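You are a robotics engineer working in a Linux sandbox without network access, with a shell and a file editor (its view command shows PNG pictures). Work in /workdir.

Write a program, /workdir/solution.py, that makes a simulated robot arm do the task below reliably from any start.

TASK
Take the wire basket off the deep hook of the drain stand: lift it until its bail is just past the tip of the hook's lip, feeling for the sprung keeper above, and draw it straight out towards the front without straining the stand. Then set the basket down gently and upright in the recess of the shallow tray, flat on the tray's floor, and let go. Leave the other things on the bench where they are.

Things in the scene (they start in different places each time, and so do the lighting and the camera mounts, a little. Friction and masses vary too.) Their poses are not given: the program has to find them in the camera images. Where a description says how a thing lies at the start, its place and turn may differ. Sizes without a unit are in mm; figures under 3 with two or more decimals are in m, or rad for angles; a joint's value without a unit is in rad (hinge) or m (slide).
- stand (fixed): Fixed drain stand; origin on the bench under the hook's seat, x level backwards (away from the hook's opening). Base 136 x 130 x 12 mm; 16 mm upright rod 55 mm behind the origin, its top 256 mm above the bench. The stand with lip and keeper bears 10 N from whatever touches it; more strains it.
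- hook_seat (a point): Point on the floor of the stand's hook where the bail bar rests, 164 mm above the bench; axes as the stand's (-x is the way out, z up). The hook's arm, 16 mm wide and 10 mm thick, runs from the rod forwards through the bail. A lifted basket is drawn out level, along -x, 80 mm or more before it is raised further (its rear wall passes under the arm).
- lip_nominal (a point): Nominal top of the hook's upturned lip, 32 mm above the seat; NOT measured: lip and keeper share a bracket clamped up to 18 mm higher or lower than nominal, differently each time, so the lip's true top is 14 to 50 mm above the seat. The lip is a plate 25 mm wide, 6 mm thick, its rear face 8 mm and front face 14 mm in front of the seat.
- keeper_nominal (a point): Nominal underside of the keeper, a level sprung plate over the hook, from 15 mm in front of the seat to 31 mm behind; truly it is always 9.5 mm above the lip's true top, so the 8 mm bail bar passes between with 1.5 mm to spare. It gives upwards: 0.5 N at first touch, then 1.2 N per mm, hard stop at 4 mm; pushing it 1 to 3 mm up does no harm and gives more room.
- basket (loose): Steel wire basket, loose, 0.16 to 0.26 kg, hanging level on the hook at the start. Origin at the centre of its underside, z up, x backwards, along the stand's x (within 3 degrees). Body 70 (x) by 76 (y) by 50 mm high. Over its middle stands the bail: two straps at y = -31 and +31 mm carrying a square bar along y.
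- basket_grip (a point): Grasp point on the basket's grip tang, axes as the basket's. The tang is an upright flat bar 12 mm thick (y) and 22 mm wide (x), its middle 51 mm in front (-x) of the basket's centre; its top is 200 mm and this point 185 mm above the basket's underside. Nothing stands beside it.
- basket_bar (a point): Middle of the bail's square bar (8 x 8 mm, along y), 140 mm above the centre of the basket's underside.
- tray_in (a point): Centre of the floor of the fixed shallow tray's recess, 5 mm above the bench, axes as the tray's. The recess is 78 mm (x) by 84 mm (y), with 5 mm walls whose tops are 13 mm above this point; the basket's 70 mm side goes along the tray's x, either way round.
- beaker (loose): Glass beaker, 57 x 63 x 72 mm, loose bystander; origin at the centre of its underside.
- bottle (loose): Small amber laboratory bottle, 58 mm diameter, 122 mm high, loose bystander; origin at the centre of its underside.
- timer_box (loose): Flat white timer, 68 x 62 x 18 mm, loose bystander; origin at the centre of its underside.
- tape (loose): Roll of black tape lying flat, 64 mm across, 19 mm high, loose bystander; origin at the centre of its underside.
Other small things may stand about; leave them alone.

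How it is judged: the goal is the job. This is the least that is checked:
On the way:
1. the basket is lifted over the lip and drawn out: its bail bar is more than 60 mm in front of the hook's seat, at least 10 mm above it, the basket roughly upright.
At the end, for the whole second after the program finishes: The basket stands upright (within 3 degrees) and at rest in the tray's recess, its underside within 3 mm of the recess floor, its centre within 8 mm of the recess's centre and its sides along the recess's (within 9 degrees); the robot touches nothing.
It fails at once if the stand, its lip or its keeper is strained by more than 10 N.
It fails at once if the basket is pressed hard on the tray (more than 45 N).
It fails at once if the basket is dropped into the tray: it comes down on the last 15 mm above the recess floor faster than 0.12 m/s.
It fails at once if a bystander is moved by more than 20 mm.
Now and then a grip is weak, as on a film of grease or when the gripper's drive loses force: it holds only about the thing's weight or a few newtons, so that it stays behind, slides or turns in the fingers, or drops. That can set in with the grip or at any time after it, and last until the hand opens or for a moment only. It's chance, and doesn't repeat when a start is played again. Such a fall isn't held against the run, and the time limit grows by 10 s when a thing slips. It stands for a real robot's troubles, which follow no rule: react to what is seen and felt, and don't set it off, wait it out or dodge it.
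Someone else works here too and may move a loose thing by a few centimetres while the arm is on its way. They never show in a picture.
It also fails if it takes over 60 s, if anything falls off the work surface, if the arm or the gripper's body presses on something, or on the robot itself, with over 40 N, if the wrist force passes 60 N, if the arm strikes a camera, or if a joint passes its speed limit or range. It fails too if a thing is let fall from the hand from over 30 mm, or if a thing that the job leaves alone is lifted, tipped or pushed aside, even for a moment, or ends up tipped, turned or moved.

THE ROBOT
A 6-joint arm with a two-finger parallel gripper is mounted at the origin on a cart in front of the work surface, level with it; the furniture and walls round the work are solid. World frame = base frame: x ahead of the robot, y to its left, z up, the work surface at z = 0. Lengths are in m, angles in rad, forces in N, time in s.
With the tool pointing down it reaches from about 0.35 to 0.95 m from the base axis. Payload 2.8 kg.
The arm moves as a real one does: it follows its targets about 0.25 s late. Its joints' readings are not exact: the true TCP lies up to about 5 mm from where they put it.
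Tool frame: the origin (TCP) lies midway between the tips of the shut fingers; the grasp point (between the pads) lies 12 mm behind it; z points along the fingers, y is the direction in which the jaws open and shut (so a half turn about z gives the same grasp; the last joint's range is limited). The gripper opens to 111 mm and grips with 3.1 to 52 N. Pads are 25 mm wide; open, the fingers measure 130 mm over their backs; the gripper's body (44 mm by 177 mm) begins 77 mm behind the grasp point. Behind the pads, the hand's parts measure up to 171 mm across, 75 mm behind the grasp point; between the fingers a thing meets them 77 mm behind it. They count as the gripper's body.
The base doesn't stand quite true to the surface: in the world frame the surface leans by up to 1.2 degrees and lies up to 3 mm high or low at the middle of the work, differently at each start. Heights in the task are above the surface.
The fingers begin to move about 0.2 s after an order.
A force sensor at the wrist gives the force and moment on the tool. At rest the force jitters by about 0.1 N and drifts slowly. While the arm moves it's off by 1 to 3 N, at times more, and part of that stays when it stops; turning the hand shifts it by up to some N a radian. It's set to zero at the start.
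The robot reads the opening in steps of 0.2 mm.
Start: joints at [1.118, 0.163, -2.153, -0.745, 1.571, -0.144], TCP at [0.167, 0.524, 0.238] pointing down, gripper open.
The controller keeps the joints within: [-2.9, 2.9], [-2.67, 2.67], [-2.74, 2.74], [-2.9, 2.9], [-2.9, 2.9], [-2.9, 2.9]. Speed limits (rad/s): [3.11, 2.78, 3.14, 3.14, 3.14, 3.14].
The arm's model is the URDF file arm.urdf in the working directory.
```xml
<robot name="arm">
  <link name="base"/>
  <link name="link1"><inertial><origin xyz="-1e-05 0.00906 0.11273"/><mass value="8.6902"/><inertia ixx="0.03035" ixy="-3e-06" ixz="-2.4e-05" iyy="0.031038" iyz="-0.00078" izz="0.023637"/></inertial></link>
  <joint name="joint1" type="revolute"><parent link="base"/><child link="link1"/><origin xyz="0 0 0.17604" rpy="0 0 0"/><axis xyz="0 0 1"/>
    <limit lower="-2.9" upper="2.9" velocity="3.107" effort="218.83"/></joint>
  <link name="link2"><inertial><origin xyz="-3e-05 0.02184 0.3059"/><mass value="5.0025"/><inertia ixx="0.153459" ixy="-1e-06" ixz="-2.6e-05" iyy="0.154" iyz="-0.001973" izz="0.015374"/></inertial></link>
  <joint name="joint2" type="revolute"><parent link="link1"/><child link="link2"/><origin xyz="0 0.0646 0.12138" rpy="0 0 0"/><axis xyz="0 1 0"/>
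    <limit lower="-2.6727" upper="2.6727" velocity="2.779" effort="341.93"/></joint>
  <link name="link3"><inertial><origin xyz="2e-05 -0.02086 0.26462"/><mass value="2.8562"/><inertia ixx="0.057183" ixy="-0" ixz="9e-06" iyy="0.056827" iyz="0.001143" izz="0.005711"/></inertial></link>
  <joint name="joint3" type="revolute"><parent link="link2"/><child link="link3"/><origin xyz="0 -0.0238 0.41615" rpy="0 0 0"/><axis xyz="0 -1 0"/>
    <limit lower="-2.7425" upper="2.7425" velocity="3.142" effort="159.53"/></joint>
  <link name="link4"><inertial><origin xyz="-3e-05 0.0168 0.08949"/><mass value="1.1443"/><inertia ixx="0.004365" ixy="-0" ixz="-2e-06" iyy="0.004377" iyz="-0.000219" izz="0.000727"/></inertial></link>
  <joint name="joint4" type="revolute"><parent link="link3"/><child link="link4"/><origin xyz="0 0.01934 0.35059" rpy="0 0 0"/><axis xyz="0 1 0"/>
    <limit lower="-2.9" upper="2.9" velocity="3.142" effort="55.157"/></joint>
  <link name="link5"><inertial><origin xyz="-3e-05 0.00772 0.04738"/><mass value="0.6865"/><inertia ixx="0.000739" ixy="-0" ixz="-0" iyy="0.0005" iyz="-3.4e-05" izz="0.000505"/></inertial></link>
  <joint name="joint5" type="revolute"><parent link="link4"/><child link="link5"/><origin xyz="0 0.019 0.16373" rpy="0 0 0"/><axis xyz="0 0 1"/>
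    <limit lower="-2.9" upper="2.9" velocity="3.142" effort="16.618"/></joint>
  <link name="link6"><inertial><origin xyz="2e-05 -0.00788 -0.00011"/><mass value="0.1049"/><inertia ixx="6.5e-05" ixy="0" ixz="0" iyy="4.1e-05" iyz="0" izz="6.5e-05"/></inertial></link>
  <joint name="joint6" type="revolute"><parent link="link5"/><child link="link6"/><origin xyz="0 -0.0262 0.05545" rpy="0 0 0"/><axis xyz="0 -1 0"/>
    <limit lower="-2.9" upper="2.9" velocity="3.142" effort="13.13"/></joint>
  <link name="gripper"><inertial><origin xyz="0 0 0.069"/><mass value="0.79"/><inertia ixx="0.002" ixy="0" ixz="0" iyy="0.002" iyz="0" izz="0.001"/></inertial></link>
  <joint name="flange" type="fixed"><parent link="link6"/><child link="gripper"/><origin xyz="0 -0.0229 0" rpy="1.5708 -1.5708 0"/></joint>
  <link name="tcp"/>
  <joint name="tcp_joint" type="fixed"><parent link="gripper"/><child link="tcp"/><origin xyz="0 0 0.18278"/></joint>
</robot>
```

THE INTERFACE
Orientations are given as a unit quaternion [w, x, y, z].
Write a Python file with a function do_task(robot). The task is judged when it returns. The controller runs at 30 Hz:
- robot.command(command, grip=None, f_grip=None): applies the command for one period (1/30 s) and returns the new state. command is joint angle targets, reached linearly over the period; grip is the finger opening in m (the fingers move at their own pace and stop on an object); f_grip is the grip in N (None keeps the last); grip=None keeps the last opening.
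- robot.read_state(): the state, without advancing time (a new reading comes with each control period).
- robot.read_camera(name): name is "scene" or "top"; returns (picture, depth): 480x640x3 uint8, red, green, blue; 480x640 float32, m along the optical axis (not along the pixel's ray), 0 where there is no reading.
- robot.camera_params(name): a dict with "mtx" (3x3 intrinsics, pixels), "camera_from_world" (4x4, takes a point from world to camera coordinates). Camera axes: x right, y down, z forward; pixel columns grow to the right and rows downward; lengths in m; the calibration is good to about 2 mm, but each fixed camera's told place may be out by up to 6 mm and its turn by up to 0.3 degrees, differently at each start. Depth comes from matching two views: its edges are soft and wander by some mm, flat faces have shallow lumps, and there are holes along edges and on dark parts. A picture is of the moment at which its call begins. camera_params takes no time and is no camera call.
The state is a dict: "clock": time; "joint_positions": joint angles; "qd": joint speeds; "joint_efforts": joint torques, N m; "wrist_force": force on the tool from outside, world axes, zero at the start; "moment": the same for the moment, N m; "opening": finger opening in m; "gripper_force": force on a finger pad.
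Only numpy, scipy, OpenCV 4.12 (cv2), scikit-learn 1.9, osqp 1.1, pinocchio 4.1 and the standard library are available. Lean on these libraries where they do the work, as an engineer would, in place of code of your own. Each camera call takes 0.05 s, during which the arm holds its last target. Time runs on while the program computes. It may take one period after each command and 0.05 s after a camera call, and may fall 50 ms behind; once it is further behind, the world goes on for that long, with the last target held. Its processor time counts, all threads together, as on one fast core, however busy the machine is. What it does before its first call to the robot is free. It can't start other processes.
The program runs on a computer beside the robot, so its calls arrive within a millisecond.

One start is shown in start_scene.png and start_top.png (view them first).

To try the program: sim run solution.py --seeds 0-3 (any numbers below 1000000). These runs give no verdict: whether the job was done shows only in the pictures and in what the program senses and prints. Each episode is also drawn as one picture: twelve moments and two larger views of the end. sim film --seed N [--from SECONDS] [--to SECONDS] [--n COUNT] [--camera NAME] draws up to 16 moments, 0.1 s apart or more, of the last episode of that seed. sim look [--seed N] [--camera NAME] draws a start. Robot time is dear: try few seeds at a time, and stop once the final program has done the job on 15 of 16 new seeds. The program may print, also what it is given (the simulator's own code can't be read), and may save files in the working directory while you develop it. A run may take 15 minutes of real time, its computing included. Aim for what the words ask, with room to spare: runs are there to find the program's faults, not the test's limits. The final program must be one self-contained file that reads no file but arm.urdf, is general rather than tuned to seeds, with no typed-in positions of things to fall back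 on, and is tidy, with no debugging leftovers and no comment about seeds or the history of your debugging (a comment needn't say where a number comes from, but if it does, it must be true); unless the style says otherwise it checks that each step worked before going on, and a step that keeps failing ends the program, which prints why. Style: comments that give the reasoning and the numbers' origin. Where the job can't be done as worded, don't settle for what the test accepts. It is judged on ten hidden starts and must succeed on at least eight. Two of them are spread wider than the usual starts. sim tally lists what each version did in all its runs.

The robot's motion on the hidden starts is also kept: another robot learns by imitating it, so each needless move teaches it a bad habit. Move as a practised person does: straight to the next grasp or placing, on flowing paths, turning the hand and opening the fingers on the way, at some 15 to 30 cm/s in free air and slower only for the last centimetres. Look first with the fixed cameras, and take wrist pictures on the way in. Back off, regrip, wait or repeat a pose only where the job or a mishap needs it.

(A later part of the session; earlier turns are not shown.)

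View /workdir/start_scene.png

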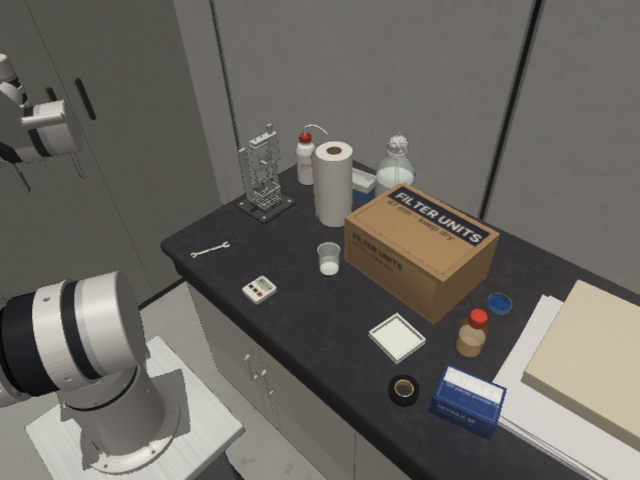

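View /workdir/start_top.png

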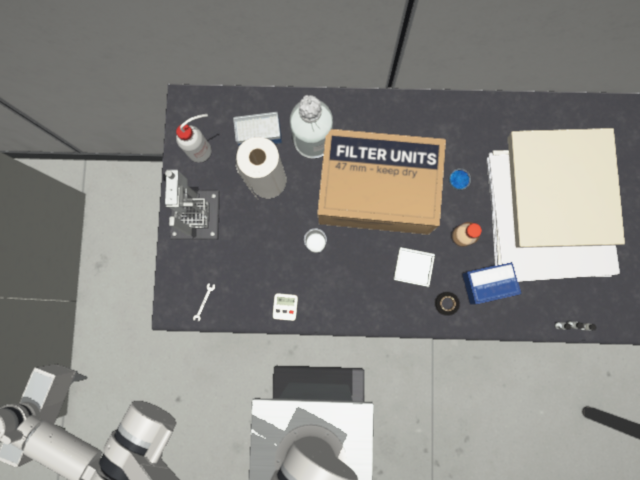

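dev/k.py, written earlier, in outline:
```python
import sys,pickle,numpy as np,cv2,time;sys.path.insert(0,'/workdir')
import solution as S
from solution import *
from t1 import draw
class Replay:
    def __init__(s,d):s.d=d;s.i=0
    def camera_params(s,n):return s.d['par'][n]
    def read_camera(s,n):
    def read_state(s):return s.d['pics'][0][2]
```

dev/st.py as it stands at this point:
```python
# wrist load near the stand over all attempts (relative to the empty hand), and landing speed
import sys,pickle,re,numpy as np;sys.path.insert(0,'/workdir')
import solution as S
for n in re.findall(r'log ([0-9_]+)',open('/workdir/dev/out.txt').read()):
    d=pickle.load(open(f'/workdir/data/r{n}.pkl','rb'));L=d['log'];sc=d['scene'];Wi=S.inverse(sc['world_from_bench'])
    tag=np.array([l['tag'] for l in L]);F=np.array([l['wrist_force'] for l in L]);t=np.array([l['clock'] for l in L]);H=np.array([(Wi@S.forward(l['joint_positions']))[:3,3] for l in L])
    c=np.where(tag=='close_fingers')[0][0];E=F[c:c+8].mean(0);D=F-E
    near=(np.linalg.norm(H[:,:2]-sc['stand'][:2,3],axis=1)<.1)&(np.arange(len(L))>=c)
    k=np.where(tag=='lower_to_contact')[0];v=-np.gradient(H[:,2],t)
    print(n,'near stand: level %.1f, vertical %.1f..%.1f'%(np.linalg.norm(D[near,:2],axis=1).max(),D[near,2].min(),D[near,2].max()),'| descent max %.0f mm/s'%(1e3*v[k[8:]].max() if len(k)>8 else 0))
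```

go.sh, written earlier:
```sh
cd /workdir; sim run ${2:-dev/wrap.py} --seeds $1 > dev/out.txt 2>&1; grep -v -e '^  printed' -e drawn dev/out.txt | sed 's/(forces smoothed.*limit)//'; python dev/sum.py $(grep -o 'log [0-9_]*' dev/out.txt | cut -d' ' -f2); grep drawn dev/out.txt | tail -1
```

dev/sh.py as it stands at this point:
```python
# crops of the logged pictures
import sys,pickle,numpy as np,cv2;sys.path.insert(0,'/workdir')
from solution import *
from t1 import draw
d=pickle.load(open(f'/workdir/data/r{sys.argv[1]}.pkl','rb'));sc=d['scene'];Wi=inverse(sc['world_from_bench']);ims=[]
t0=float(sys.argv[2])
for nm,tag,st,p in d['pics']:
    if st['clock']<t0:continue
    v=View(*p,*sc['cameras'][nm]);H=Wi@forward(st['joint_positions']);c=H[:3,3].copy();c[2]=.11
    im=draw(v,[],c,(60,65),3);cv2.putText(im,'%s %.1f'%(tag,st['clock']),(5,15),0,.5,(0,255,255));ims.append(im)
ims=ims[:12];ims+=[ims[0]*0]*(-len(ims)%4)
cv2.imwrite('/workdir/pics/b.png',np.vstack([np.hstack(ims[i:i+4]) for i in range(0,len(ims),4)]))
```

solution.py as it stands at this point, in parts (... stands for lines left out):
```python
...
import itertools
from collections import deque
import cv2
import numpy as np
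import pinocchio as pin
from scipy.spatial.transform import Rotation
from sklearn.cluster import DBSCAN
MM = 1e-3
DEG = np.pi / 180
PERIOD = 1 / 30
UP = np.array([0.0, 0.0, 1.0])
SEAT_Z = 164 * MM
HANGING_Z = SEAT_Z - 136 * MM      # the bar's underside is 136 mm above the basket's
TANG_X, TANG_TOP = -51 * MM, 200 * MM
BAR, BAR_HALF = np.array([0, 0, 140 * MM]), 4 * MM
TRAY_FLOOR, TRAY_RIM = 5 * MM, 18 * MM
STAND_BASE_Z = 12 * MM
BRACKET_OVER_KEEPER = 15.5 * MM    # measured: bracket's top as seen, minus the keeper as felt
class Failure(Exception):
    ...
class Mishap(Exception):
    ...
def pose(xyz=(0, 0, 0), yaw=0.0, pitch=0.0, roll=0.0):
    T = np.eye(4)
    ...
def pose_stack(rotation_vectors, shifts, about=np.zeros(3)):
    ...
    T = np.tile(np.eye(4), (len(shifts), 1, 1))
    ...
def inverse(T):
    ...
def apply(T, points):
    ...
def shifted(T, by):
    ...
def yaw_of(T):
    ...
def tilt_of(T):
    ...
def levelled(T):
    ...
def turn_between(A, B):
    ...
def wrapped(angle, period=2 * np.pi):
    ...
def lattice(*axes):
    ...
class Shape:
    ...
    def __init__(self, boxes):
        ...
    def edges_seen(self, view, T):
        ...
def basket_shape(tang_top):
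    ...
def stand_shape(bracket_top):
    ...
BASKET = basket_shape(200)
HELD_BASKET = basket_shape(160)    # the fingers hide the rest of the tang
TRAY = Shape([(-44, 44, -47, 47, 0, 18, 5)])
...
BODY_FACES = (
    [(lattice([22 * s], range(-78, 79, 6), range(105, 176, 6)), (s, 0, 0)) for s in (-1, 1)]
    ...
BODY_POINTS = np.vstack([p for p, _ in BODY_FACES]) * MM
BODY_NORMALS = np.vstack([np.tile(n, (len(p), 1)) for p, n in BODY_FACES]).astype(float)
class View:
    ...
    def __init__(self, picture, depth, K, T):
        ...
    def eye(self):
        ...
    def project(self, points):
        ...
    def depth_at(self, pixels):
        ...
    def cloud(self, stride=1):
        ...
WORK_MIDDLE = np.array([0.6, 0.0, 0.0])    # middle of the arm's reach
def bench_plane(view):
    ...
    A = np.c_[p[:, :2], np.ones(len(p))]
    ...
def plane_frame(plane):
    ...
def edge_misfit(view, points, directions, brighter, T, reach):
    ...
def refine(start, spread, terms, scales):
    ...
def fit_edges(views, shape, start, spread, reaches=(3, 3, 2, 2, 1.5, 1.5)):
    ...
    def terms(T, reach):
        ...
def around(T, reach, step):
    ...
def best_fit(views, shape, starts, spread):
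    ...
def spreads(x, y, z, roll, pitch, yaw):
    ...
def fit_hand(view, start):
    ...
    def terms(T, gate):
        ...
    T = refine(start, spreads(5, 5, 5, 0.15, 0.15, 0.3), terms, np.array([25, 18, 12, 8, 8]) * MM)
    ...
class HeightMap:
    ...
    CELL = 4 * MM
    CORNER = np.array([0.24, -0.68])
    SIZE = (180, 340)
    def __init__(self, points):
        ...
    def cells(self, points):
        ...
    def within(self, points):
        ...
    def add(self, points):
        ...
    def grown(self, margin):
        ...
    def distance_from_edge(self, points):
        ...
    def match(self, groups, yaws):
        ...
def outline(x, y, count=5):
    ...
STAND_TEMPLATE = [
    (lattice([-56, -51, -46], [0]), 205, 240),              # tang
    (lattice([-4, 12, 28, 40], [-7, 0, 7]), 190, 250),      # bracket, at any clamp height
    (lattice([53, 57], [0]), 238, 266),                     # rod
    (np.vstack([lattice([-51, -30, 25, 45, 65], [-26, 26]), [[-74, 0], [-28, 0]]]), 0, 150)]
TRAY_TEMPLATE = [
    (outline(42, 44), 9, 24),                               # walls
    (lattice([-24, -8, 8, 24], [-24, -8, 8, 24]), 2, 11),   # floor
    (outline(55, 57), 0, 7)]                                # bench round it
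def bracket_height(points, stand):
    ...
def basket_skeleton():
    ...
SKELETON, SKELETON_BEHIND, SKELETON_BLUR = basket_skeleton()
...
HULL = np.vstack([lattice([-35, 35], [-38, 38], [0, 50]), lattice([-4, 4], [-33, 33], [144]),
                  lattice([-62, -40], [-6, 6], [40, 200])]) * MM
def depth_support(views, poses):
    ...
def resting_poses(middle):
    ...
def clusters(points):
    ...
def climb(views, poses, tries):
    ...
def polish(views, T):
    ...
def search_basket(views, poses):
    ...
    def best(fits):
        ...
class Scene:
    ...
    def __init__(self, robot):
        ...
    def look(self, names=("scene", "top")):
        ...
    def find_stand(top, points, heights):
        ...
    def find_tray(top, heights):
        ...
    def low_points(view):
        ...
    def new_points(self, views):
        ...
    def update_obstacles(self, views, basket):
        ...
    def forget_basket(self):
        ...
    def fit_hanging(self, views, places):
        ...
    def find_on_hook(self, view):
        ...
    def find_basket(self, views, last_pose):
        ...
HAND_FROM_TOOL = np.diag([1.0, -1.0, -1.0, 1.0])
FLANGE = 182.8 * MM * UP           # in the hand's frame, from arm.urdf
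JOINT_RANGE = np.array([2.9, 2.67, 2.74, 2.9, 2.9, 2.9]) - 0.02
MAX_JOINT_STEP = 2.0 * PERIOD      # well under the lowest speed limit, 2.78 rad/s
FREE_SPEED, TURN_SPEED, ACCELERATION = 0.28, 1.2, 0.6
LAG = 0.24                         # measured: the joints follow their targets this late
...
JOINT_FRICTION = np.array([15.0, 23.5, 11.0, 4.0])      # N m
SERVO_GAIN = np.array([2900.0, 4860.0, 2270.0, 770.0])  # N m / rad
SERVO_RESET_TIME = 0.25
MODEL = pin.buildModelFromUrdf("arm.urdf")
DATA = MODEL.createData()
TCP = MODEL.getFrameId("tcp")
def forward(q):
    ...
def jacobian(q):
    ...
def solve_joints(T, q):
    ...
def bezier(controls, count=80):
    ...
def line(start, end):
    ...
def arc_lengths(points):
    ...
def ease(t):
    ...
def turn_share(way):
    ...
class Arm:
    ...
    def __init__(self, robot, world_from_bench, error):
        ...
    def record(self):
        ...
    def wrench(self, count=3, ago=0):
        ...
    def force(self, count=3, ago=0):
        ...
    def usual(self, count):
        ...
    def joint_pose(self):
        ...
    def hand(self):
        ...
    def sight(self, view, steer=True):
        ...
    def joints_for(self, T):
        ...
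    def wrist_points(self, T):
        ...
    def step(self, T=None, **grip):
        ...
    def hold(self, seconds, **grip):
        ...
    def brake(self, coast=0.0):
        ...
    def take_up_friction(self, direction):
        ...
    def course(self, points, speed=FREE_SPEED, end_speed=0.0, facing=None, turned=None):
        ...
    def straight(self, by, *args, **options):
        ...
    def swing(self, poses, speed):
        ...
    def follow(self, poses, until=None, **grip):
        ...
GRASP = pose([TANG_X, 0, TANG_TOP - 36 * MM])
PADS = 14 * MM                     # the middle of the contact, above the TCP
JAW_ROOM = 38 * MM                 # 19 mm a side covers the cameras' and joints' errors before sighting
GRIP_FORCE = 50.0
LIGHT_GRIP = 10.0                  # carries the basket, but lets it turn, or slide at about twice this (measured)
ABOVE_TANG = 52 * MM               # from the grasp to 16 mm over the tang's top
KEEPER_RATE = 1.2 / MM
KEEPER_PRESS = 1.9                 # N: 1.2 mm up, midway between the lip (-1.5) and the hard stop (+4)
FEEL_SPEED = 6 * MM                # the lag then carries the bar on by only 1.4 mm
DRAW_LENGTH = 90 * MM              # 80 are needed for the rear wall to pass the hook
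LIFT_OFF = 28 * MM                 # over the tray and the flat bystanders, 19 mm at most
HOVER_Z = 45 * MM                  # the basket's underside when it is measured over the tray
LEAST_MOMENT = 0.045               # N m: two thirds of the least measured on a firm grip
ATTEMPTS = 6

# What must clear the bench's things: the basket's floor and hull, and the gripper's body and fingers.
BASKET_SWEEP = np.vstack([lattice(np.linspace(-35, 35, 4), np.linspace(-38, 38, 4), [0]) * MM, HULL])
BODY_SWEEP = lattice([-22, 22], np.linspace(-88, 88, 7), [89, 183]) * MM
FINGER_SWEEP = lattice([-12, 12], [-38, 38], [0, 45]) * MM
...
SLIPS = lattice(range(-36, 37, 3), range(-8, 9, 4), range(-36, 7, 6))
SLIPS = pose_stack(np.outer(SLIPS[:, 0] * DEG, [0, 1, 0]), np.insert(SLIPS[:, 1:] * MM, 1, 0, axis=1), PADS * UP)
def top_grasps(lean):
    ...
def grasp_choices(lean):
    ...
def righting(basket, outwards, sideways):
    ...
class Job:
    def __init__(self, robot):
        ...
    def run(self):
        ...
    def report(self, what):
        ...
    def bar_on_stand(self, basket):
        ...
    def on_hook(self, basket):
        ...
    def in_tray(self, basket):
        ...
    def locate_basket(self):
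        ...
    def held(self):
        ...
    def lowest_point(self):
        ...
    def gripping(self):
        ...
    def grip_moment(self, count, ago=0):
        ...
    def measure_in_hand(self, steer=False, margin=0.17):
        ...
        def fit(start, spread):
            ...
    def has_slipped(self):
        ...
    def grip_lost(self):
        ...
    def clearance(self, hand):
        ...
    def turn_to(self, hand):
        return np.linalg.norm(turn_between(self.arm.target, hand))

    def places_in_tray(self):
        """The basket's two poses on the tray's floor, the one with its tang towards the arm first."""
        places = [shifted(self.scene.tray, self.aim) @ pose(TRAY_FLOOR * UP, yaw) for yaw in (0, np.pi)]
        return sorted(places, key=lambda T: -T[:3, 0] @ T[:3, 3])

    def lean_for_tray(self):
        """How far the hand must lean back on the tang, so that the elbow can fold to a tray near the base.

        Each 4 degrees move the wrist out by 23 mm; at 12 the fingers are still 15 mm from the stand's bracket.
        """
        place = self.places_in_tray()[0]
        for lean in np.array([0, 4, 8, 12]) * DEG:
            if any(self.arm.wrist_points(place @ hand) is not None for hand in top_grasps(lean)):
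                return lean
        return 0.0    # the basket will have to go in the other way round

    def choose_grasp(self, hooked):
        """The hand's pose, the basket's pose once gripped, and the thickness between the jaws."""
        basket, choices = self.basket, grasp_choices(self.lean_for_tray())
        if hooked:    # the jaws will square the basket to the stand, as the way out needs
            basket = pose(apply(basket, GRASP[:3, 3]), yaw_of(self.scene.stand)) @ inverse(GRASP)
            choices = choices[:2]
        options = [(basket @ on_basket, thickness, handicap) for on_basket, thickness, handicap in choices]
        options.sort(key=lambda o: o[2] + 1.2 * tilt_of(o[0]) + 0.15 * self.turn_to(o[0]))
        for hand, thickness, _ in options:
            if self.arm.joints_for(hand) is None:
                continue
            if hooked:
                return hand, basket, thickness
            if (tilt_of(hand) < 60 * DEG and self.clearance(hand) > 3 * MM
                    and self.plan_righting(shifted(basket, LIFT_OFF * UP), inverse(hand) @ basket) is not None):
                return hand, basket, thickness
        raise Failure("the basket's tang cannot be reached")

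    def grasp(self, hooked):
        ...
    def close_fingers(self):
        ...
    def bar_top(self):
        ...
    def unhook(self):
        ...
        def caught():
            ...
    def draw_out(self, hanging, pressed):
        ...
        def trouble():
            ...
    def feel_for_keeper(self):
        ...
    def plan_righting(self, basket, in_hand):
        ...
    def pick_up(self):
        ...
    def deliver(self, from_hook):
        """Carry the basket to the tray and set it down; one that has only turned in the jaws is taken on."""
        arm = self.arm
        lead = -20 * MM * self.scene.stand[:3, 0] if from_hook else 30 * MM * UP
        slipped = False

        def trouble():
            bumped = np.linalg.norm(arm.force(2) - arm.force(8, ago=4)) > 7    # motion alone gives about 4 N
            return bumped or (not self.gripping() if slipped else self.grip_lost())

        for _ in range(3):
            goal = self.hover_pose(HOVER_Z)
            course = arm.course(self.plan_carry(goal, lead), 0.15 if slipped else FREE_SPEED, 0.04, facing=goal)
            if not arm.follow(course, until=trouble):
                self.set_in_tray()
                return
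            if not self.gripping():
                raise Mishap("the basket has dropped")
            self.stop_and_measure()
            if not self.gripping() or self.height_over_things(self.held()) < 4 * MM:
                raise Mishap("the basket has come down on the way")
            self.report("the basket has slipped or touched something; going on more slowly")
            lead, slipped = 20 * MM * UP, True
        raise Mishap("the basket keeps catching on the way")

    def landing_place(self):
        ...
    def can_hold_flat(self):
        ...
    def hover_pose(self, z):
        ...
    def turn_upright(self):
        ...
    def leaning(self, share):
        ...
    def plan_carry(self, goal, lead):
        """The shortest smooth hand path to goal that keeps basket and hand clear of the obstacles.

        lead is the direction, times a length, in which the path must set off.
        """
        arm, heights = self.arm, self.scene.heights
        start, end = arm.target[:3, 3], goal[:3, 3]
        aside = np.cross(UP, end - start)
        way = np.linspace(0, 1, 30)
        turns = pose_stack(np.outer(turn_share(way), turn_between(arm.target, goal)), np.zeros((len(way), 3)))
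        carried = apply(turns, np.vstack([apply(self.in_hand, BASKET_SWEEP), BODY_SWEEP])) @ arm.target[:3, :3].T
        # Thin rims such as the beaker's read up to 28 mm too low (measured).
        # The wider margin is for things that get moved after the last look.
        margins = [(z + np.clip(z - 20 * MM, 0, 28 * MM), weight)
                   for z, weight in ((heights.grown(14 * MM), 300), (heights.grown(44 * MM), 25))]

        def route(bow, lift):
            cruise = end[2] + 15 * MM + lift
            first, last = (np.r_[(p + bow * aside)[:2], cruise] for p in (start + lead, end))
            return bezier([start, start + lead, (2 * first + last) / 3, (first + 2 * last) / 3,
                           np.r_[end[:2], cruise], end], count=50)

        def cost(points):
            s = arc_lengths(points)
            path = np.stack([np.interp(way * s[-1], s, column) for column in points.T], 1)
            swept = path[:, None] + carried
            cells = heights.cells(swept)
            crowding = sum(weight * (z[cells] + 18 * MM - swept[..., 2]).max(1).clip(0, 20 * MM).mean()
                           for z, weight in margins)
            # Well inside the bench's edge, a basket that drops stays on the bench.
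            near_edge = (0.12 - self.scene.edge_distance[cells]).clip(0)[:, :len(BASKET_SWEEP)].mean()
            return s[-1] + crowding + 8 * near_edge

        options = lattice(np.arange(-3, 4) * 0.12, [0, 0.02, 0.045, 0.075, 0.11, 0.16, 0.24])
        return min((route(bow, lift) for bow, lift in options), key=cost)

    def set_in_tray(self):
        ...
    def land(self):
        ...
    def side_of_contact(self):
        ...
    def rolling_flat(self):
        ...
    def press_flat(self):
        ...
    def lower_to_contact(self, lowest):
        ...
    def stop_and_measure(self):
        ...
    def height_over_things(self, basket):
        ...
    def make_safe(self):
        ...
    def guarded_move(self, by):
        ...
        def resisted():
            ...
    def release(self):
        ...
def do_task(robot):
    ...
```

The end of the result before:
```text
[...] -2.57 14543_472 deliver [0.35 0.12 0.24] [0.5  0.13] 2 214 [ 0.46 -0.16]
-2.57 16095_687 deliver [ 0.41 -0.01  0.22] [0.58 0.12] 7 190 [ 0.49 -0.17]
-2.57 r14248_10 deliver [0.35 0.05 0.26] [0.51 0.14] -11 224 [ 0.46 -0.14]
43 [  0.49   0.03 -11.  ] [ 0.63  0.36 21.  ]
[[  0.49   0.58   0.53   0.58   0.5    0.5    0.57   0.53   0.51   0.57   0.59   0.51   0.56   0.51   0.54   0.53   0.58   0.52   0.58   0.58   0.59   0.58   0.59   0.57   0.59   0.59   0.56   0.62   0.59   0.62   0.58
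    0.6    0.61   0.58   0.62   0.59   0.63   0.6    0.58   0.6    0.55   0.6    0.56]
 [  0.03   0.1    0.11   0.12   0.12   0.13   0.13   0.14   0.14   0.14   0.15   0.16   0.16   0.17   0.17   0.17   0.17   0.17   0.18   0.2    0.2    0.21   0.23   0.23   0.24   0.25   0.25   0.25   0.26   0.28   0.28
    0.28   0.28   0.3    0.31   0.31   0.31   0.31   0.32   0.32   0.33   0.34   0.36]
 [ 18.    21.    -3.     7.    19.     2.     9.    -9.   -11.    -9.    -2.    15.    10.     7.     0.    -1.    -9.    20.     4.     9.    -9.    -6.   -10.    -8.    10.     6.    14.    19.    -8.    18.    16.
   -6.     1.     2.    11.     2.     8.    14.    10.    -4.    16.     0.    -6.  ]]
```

```bash
cd /workdir && python - <<'E'
s=open('solution.py').read()
def rep(a,b):
    global s
    assert s.count(a)==1,a
    s=s.replace(a,b)
i=s.index('    def lean_for_tray(');j=s.index('    def choose_grasp(')
s=s[:i]+'''    def lean_for_reach(self):
        """How far the hand must lean back on the tang for the elbow to fold to a stand or tray near the base.

        Each 4 degrees move the wrist out by 23 mm; at 12 the fingers are still 15 mm from the stand's bracket.
        """
        drawn_out = self.scene.stand @ pose([-DRAW_LENGTH - LEAD, 0, self.scene.keeper_z - BAR[2] - BAR_HALF])
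        places = (drawn_out, self.places_in_tray()[0])

        def misses(lean):
            return sum(all(self.arm.wrist_points(T @ hand) is None for hand in top_grasps(lean)) for T in places)

        return min(np.array([0, 4, 8, 12]) * DEG, key=misses)

'''+s[j:]
rep("self.lean_for_tray()","self.lean_for_reach()")
rep('''LIFT_OFF = 28''','''LEAD = 20 * MM                     # the carry sets off level and curves away within this
LIFT_OFF = 28''')
rep("lead = -20 * MM * self.scene.stand[:3, 0] if from_hook","lead = -LEAD * self.scene.stand[:3, 0] if from_hook")
rep('''        """The shortest smooth hand path to goal that keeps basket and hand clear of the obstacles.
''','''        """The shortest smooth hand path to goal, within reach, that keeps basket and hand clear of obstacles.
''')
rep('''        def cost(points):
            s = arc_lengths(points)
            path = np.stack([np.interp(way * s[-1], s, column) for column in points.T], 1)
            swept = path[:, None] + carried
''','''        def evenly(points):
            s = arc_lengths(points)
            return np.stack([np.interp(way * s[-1], s, column) for column in points.T], 1)

        def cost(points):
            swept = evenly(points)[:, None] + carried
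''')
rep("            return s[-1] + crowding + 8 * near_edge","            return arc_lengths(points)[-1] + crowding + 8 * near_edge")
rep('''        return min((route(bow, lift) for bow, lift in options), key=cost)
''','''        hands = arm.target @ turns
        for points in sorted((route(bow, lift) for bow, lift in options), key=cost):
            hands[:, :3, 3] = evenly(points)
            if all(arm.joints_for(T) is not None for T in hands[::2]):
                return points
        raise Failure("no way to the tray lies within the arm's reach")
''')
open('solution.py','w').write(s)
E
awk 'length>119' solution.py; sed -i 's/lean_for_tray/lean_for_reach/' dev/lean.py; cd dev; python - <<'E'
from k import *
d=pickle.load(open('../data/r15650_21.pkl','rb'));J=Job(Replay(d));sc=J.scene;a=J.arm;q0,T0=a.q,a.target
sc.heights.z[:]=0
for sx,sy,syaw,kz,tx,ty in [(.49,.03,18,.219,.45,-.24),(.49,.03,18,.187,.45,-.24),(.47,0,0,.187,.40,-.2),(.46,.1,25,.187,.39,-.08),(.5,.3,-25,.19,.38,-.05),(.66,.38,30,.22,.56,-.35)]:
    a.q,a.target=q0,T0;sc.stand=pose([sx,sy,0],syaw*DEG);sc.keeper_z=kz;sc.tray=pose([tx,ty,0],-20*DEG);J.basket=sc.stand@pose(HANGING_Z*UP)
    t=time.process_time();hand,B,_=J.choose_grasp(True);t1=time.process_time()-t;J.in_hand=inverse(hand)@B
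    a.target=shifted(hand,(kz-.172)*UP-.09*sc.stand[:3,0]);a.q=a.joints_for(a.target)
    t=time.process_time();g=J.hover_pose(HOVER_Z);P=J.plan_carry(g,-LEAD*sc.stand[:3,0]);t2=time.process_time()-t
    print('lean %.0f'%(tilt_of(hand)/DEG),'q3 %.2f'%a.q[2],'carry min q3 %.2f'%min(a.joints_for(T)[2] for T in a.course(P,facing=g)),'turn %.0f'%(J.turn_to(g)/DEG),J.can_hold_flat(),'%.3f %.3f s'%(t1,t2))
E
cd ..; md5sum solution.py; bash dev/go.sh 500-505 | grep -v 'close: up'; python dev/st.py
```

```text
lean 0 q3 -2.57 carry min q3 -2.57 turn 38 True 0.016 0.078 s
lean 0 q3 -2.64 carry min q3 -2.65 turn 38 True 0.015 0.066 s
lean 4 q3 -2.63 carry min q3 -2.63 turn 20 True 0.015 0.068 s
lean 4 q3 -2.63 carry min q3 -2.63 turn 45 True 0.004 0.018 s
lean 8 q3 -2.20 carry min q3 -2.59 turn 175 True 0.003 0.020 s
lean 0 q3 -1.93 carry min q3 -2.23 turn 50 True 0.003 0.020 s
34ba6859fdbe22f4c6dd9ed8a78ccf38  solution.py
seed 500: ran (15.35 s, 0.35 s of it while the program computed)
  peaks : {'wrist_N': 10.62, 'joint_speed': 0.22}
    The basket stands in the tray.
    final (mm) [ 0.5 -1.   4. ] tilt 0.5 yaw -0.6 | stand [0.56 0.21] 2 keeper 203 tray [ 0.5  -0.29] -3
    log 16591_298
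seed 501: ran (15.05 s, 0.42 s of it while the program computed)
  peaks : {'wrist_N': 10.43, 'joint_speed': 0.22}
    The basket stands in the tray.
    final (mm) [-1.   0.2  4.2] tilt 0.2 yaw -1.0 | stand [0.63 0.29] 7 keeper 196 tray [ 0.44 -0.23] -14
    log 16578_302
seed 502: ran (22.12 s, 0.44 s of it while the program computed)
  peaks : {'wrist_N': 12.52, 'joint_speed': 0.22}
    4.8 s: the basket has slipped in the fingers
    The basket stands in the tray.
    final (mm) [-2.   1.3  5.2] tilt 0.2 yaw -1.0 | stand [0.48 0.15] 5 keeper 209 tray [ 0.42 -0.24] -11
    log 16587_301
seed 503: ran (15.22 s, 0.36 s of it while the program computed)
  peaks : {'wrist_N': 13.11, 'joint_speed': 0.28}
    The basket stands in the tray.
    final (mm) [ 0.6 -0.9  5.5] tilt 0.2 yaw 0.1 | stand [0.55 0.21] 7 keeper 223 tray [ 0.49 -0.1 ] 16
    log 16592_305
seed 504: ran (24.05 s, 0.35 s of it while the program computed)
  peaks : {'wrist_N': 9.56, 'joint_speed': 0.21}
    6.9 s: the basket has slipped in the fingers
    The basket stands in the tray.
    final (mm) [ 0.3 -0.7  1.9] tilt 0.1 yaw 0.3 | stand [0.55 0.09] 13 keeper 215 tray [ 0.44 -0.23] -3
    log 16611_336
seed 505: ran (15.52 s, 0.33 s of it while the program computed)
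  peaks : {'wrist_N': 14.04, 'joint_speed': 0.21}
    The basket stands in the tray.
    final (mm) [ 1.6 -0.8  3.8] tilt 0.2 yaw -0.8 | stand [0.61 0.29] 22 keeper 214 tray [ 0.49 -0.09] -2
    log 16606_344
6 run
16587_301 early slip
seed 505 drawn, picture: /workdir/pics/film_104_505.png
16591_298 near stand: level 2.0, vertical -4.2..0.3 | descent max 20 mm/s
16578_302 near stand: level 3.9, vertical -4.7..0.4 | descent max 17 mm/s
16587_301 near stand: level 4.0, vertical -5.0..1.4 | descent max 19 mm/s
16592_305 near stand: level 2.7, vertical -4.9..0.3 | descent max 18 mm/s
16611_336 near stand: level 4.3, vertical -5.2..1.0 | descent max 17 mm/s
16606_344 near stand: level 2.6, vertical -4.4..1.2 | descent max 18 mm/s
```

```bash
cd /workdir/dev; python - <<'E'
from k import *
d=pickle.load(open('../data/r15650_21.pkl','rb'));J=Job(Replay(d));sc=J.scene;a=J.arm;q0,T0=a.q,a.target
sc.heights.z[:]=0
for sx,sy,syaw,kz,tx,ty in [(.5,.3,-25,.19,.38,-.05)]:
    a.q,a.target=q0,T0;sc.stand=pose([sx,sy,0],syaw*DEG);sc.keeper_z=kz;sc.tray=pose([tx,ty,0],-20*DEG);J.basket=sc.stand@pose(HANGING_Z*UP)
    for l in (0,4,8,12):print(l,[a.joints_for(J.places_in_tray()[0]@h) for h in top_grasps(l*DEG)])
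    hand,B,_=J.choose_grasp(True);J.in_hand=inverse(hand)@B
    a.target=shifted(hand,(kz-.172)*UP-.09*sc.stand[:3,0]);a.q=a.joints_for(a.target);print(a.q)
    for p in J.places_in_tray():print(a.joints_for(p@inverse(J.in_hand)),J.clearance(p@inverse(J.in_hand)))
E
```

```text
0 [None, None]
4 [array([-0.32, -0.18, -2.71, -0.87,  1.56,  0.03]), None]
8 [array([-0.32, -0.19, -2.64, -0.73,  1.56,  0.03]), None]
12 [array([-0.33, -0.18, -2.58, -0.61,  1.56,  0.03]), None]
[ 0.56  0.16 -2.2  -0.7   1.69 -2.15]
None -inf
[-0.33  0.18 -2.64 -1.38  1.56  0.02] 0.16746616982609727
```

```bash
cd /workdir; bash dev/go.sh 506-511 | grep -v 'close: up'; python dev/st.py; md5sum solution.py
```

```text
seed 506: ran (15.31 s, 0.34 s of it while the program computed)
  peaks : {'wrist_N': 10.63, 'joint_speed': 0.32}
    The basket stands in the tray.
    final (mm) [ 0.8 -0.4  5.1] tilt 0.3 yaw -1.6 | stand [0.58 0.26] -0 keeper 205 tray [ 0.51 -0.06] 17
    log 16675_461
seed 507: ran (15.2 s, 0.33 s of it while the program computed)
  peaks : {'wrist_N': 11.14, 'joint_speed': 0.22}
    The basket stands in the tray.
    final (mm) [-1.5 -0.3  5.3] tilt 0.6 yaw -0.2 | stand [0.54 0.18] 6 keeper 216 tray [ 0.44 -0.15] -29
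    log 16677_463
seed 508: ran (15.17 s, 0.34 s of it while the program computed)
  peaks : {'wrist_N': 11.04, 'joint_speed': 0.22}
    The basket stands in the tray.
    final (mm) [-1.5 -0.   3.7] tilt 0.2 yaw 0.6 | stand [0.58 0.19] -6 keeper 205 tray [ 0.51 -0.23] -16
    log 16684_466
seed 509: ran (14.97 s, 0.38 s of it while the program computed)
  peaks : {'wrist_N': 12.02, 'joint_speed': 0.2}
    The basket stands in the tray.
    final (mm) [0.6 0.  4.3] tilt 0.4 yaw -0.1 | stand [0.58 0.2 ] 11 keeper 192 tray [ 0.48 -0.12] -1
    log 16675_462
seed 510: ran (15.29 s, 0.36 s of it while the program computed)
  peaks : {'wrist_N': 12.34, 'joint_speed': 0.24}
    The basket stands in the tray.
    final (mm) [ 1.1 -2.2  5.2] tilt 0.4 yaw -1.5 | stand [0.59 0.29] 3 keeper 200 tray [ 0.49 -0.14] 9
    log 16699_493
seed 511: ran (16.15 s, 0.35 s of it while the program computed)
  peaks : {'wrist_N': 12.93, 'joint_speed': 0.21}
    The basket stands in the tray.
    final (mm) [ 0.2 -0.6  2.2] tilt 0.3 yaw 0.2 | stand [0.66 0.26] 19 keeper 223 tray [ 0.43 -0.2 ] 9
    log 16707_496
6 run
seed 511 drawn, picture: /workdir/pics/film_110_511.png
16675_461 near stand: level 1.5, vertical -4.1..0.4 | descent max 18 mm/s
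16677_463 near stand: level 4.3, vertical -4.9..0.9 | descent max 17 mm/s
16684_466 near stand: level 3.6, vertical -4.3..0.5 | descent max 18 mm/s
16675_462 near stand: level 1.5, vertical -4.8..0.6 | descent max 18 mm/s
16699_493 near stand: level 3.0, vertical -4.5..0.4 | descent max 17 mm/s
16707_496 near stand: level 3.3, vertical -4.8..0.5 | descent max 18 mm/s
34ba6859fdbe22f4c6dd9ed8a78ccf38  solution.py
```

```bash
cd /workdir; sim run solution.py --seeds 512-515 | sed 's/(forces smoothed.*limit)//'; sim tally | tail -8; md5sum solution.py; python - <<'E'
import ast,re
s=open('/workdir/solution.py').read();t=ast.parse(s)
names=[n.name for n in ast.walk(t) if isinstance(n,(ast.FunctionDef,ast.ClassDef))]+[x.id for n in t.body if isinstance(n,ast.Assign) for y in n.targets for x in ast.walk(y) if isinstance(x,ast.Name)]
print('unused:',[n for n in names if len(re.findall(r'\b'+n+r'\b',s))<2],len(s.splitlines()))
import glob,cv2,numpy as np
ims=[]
for k in range(500,516):
    f=sorted(glob.glob(f'/workdir/pics/film_*_{k}.png'))[-1];im=cv2.imread(f)[675:,600:][130:400,130:460].copy();cv2.putText(im,str(k),(4,16),0,.55,(0,255,255));ims.append(cv2.resize(im,None,fx=1.3,fy=1.3))
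cv2.imwrite('/workdir/pics/b.png',np.vstack([np.hstack(ims[i:i+4]) for i in range(0,16,4)]))
E
```

View /workdir/pics/b.png

```text
seed 512: ran (14.62 s, 0.36 s of it while the program computed)
  peaks : {'wrist_N': 16.01, 'joint_speed': 0.22}
  printed:
    The basket stands in the tray.
seed 513: ran (19.92 s, 0.38 s of it while the program computed)
  peaks : {'wrist_N': 18.26, 'joint_speed': 0.23}
  printed:
    4.8 s: the basket has slipped in the fingers
    The basket stands in the tray.
seed 514: ran (14.82 s, 0.38 s of it while the program computed)
  peaks : {'wrist_N': 11.88, 'joint_speed': 0.22}
  printed:
    The basket stands in the tray.
seed 515: ran (15.06 s, 0.36 s of it while the program computed)
  peaks : {'wrist_N': 12.3, 'joint_speed': 0.22}
  printed:
    The basket stands in the tray.
seed 512 drawn, picture: /workdir/pics/film_114_512.png
seed 513 drawn, picture: /workdir/pics/film_114_513.png
seed 514 drawn, picture: /workdir/pics/film_114_514.png
seed 515 drawn, picture: /workdir/pics/film_114_515.png
4 run
version 7, dev/fault.py: 18 runs, on seeds 12-15,20-24,300,402-403; peak wrist force 25 N, highest fall 84 mm, largest shift of a thing to be left alone 18 mm
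version 8, dev/tray_err.py: 3 runs, on seeds 16-18; peak wrist force 36 N, highest fall 0 mm, largest shift of a thing to be left alone 0 mm
version 9, dev/wrap.py: 18 runs, on seeds 100-107,202,205-206,208,210-215; peak wrist force 42 N, highest fall 9 mm, largest shift of a thing to be left alone 0 mm
version 10, solution.py: 10 runs, on seeds 200-209; peak wrist force 16 N, highest fall 12 mm, largest shift of a thing to be left alone 0 mm
version 11, dev/wrap.py: 25 runs, on seeds 214,300-305,400-405,500-511; peak wrist force 19 N, highest fall 2 mm, largest shift of a thing to be left alone 0 mm
version 12, dev/back.py: 2 runs, on seeds 213-214; peak wrist force 15 N, highest fall 1 mm, largest shift of a thing to be left alone 0 mm
version 13, dev/lean.py: 4 runs, on seeds 215,302; peak wrist force 15 N, highest fall 3 mm, largest shift of a thing to be left alone 0 mm
version 14, solution.py as it stands: 4 runs, on seeds 512-515; peak wrist force 18 N, highest fall 2 mm, largest shift of a thing to be left alone 0 mm
34ba6859fdbe22f4c6dd9ed8a78ccf38  solution.py
unused: ['do_task'] 1554
```

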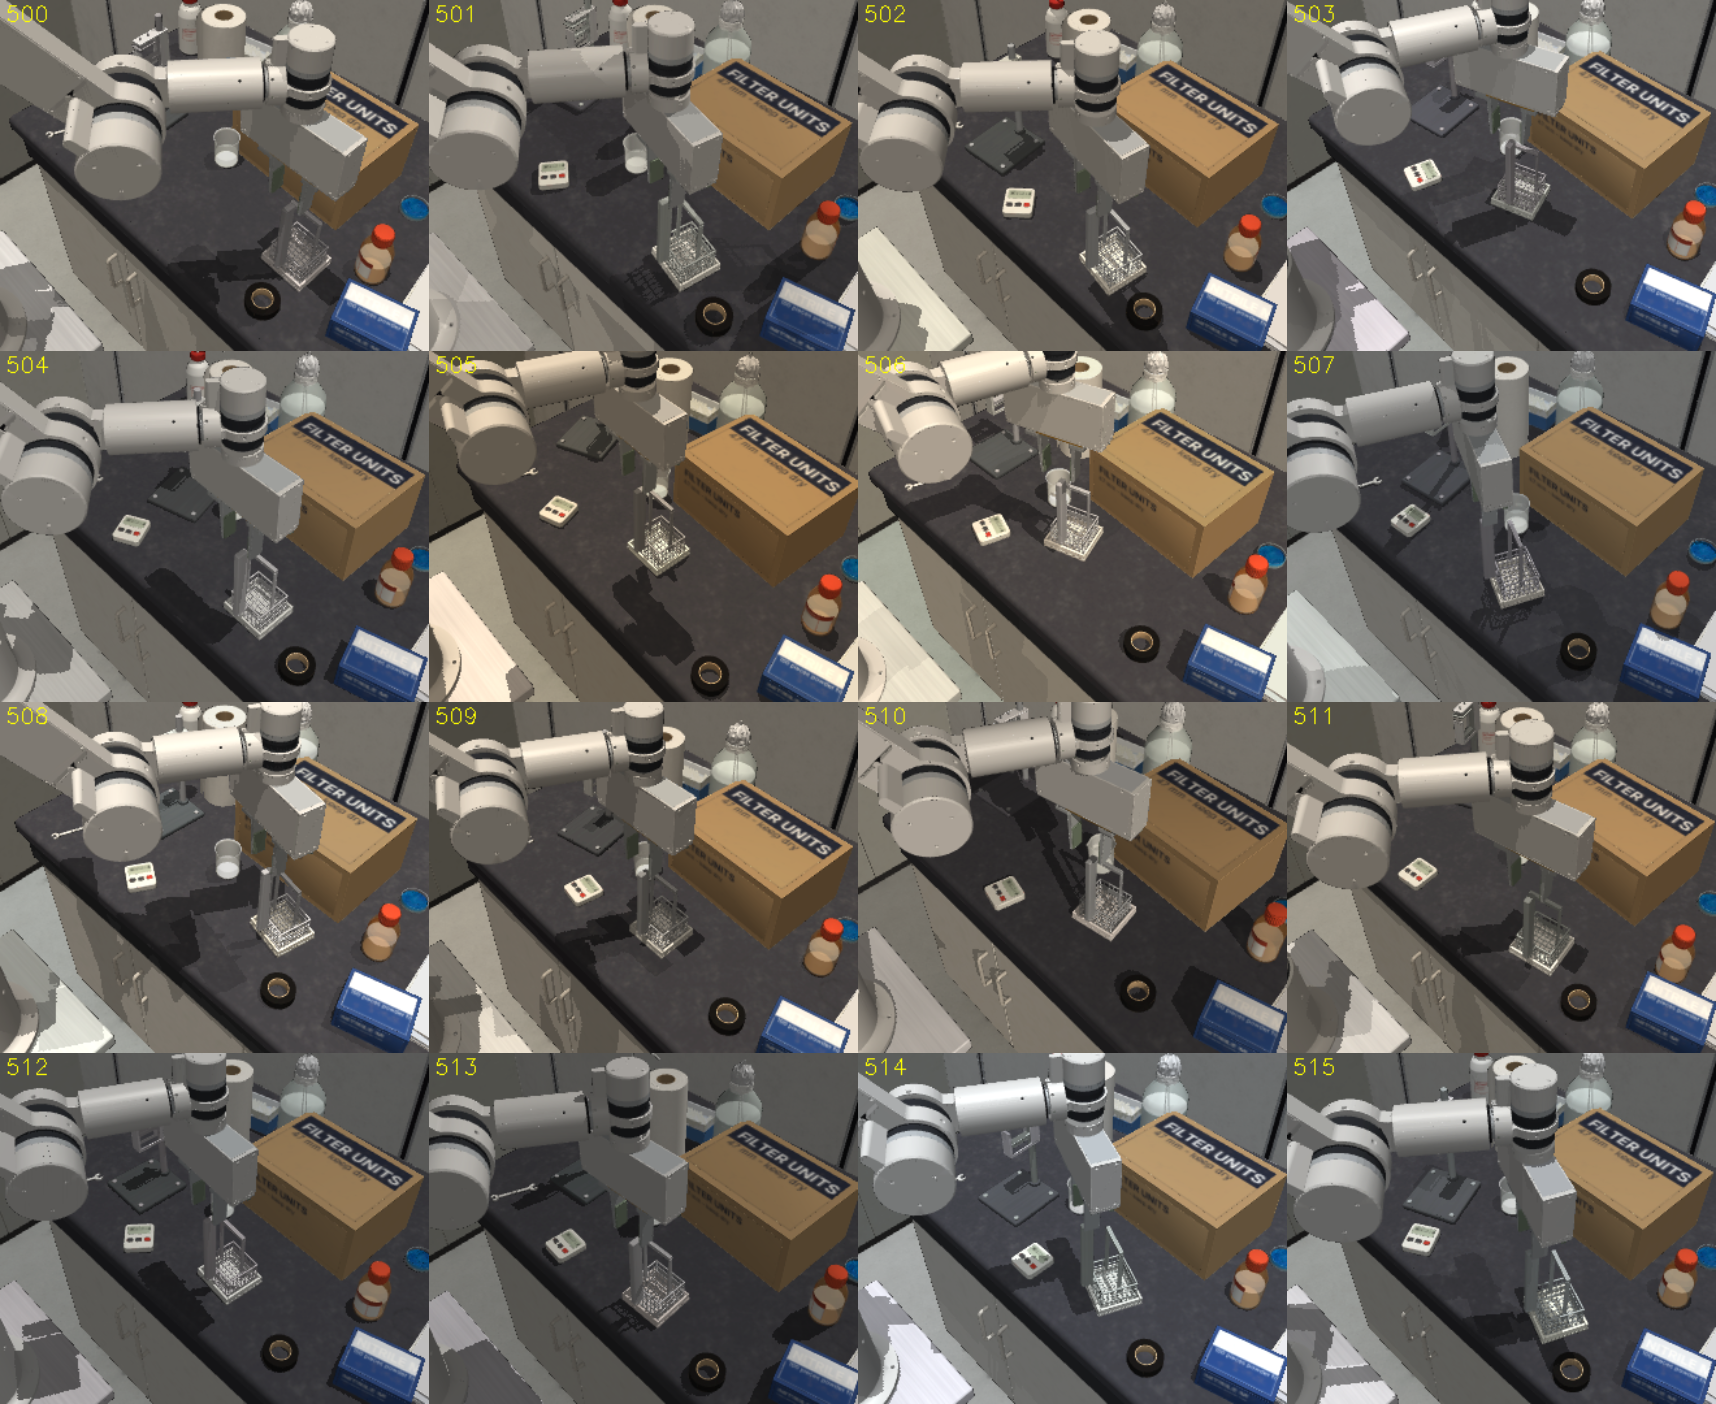

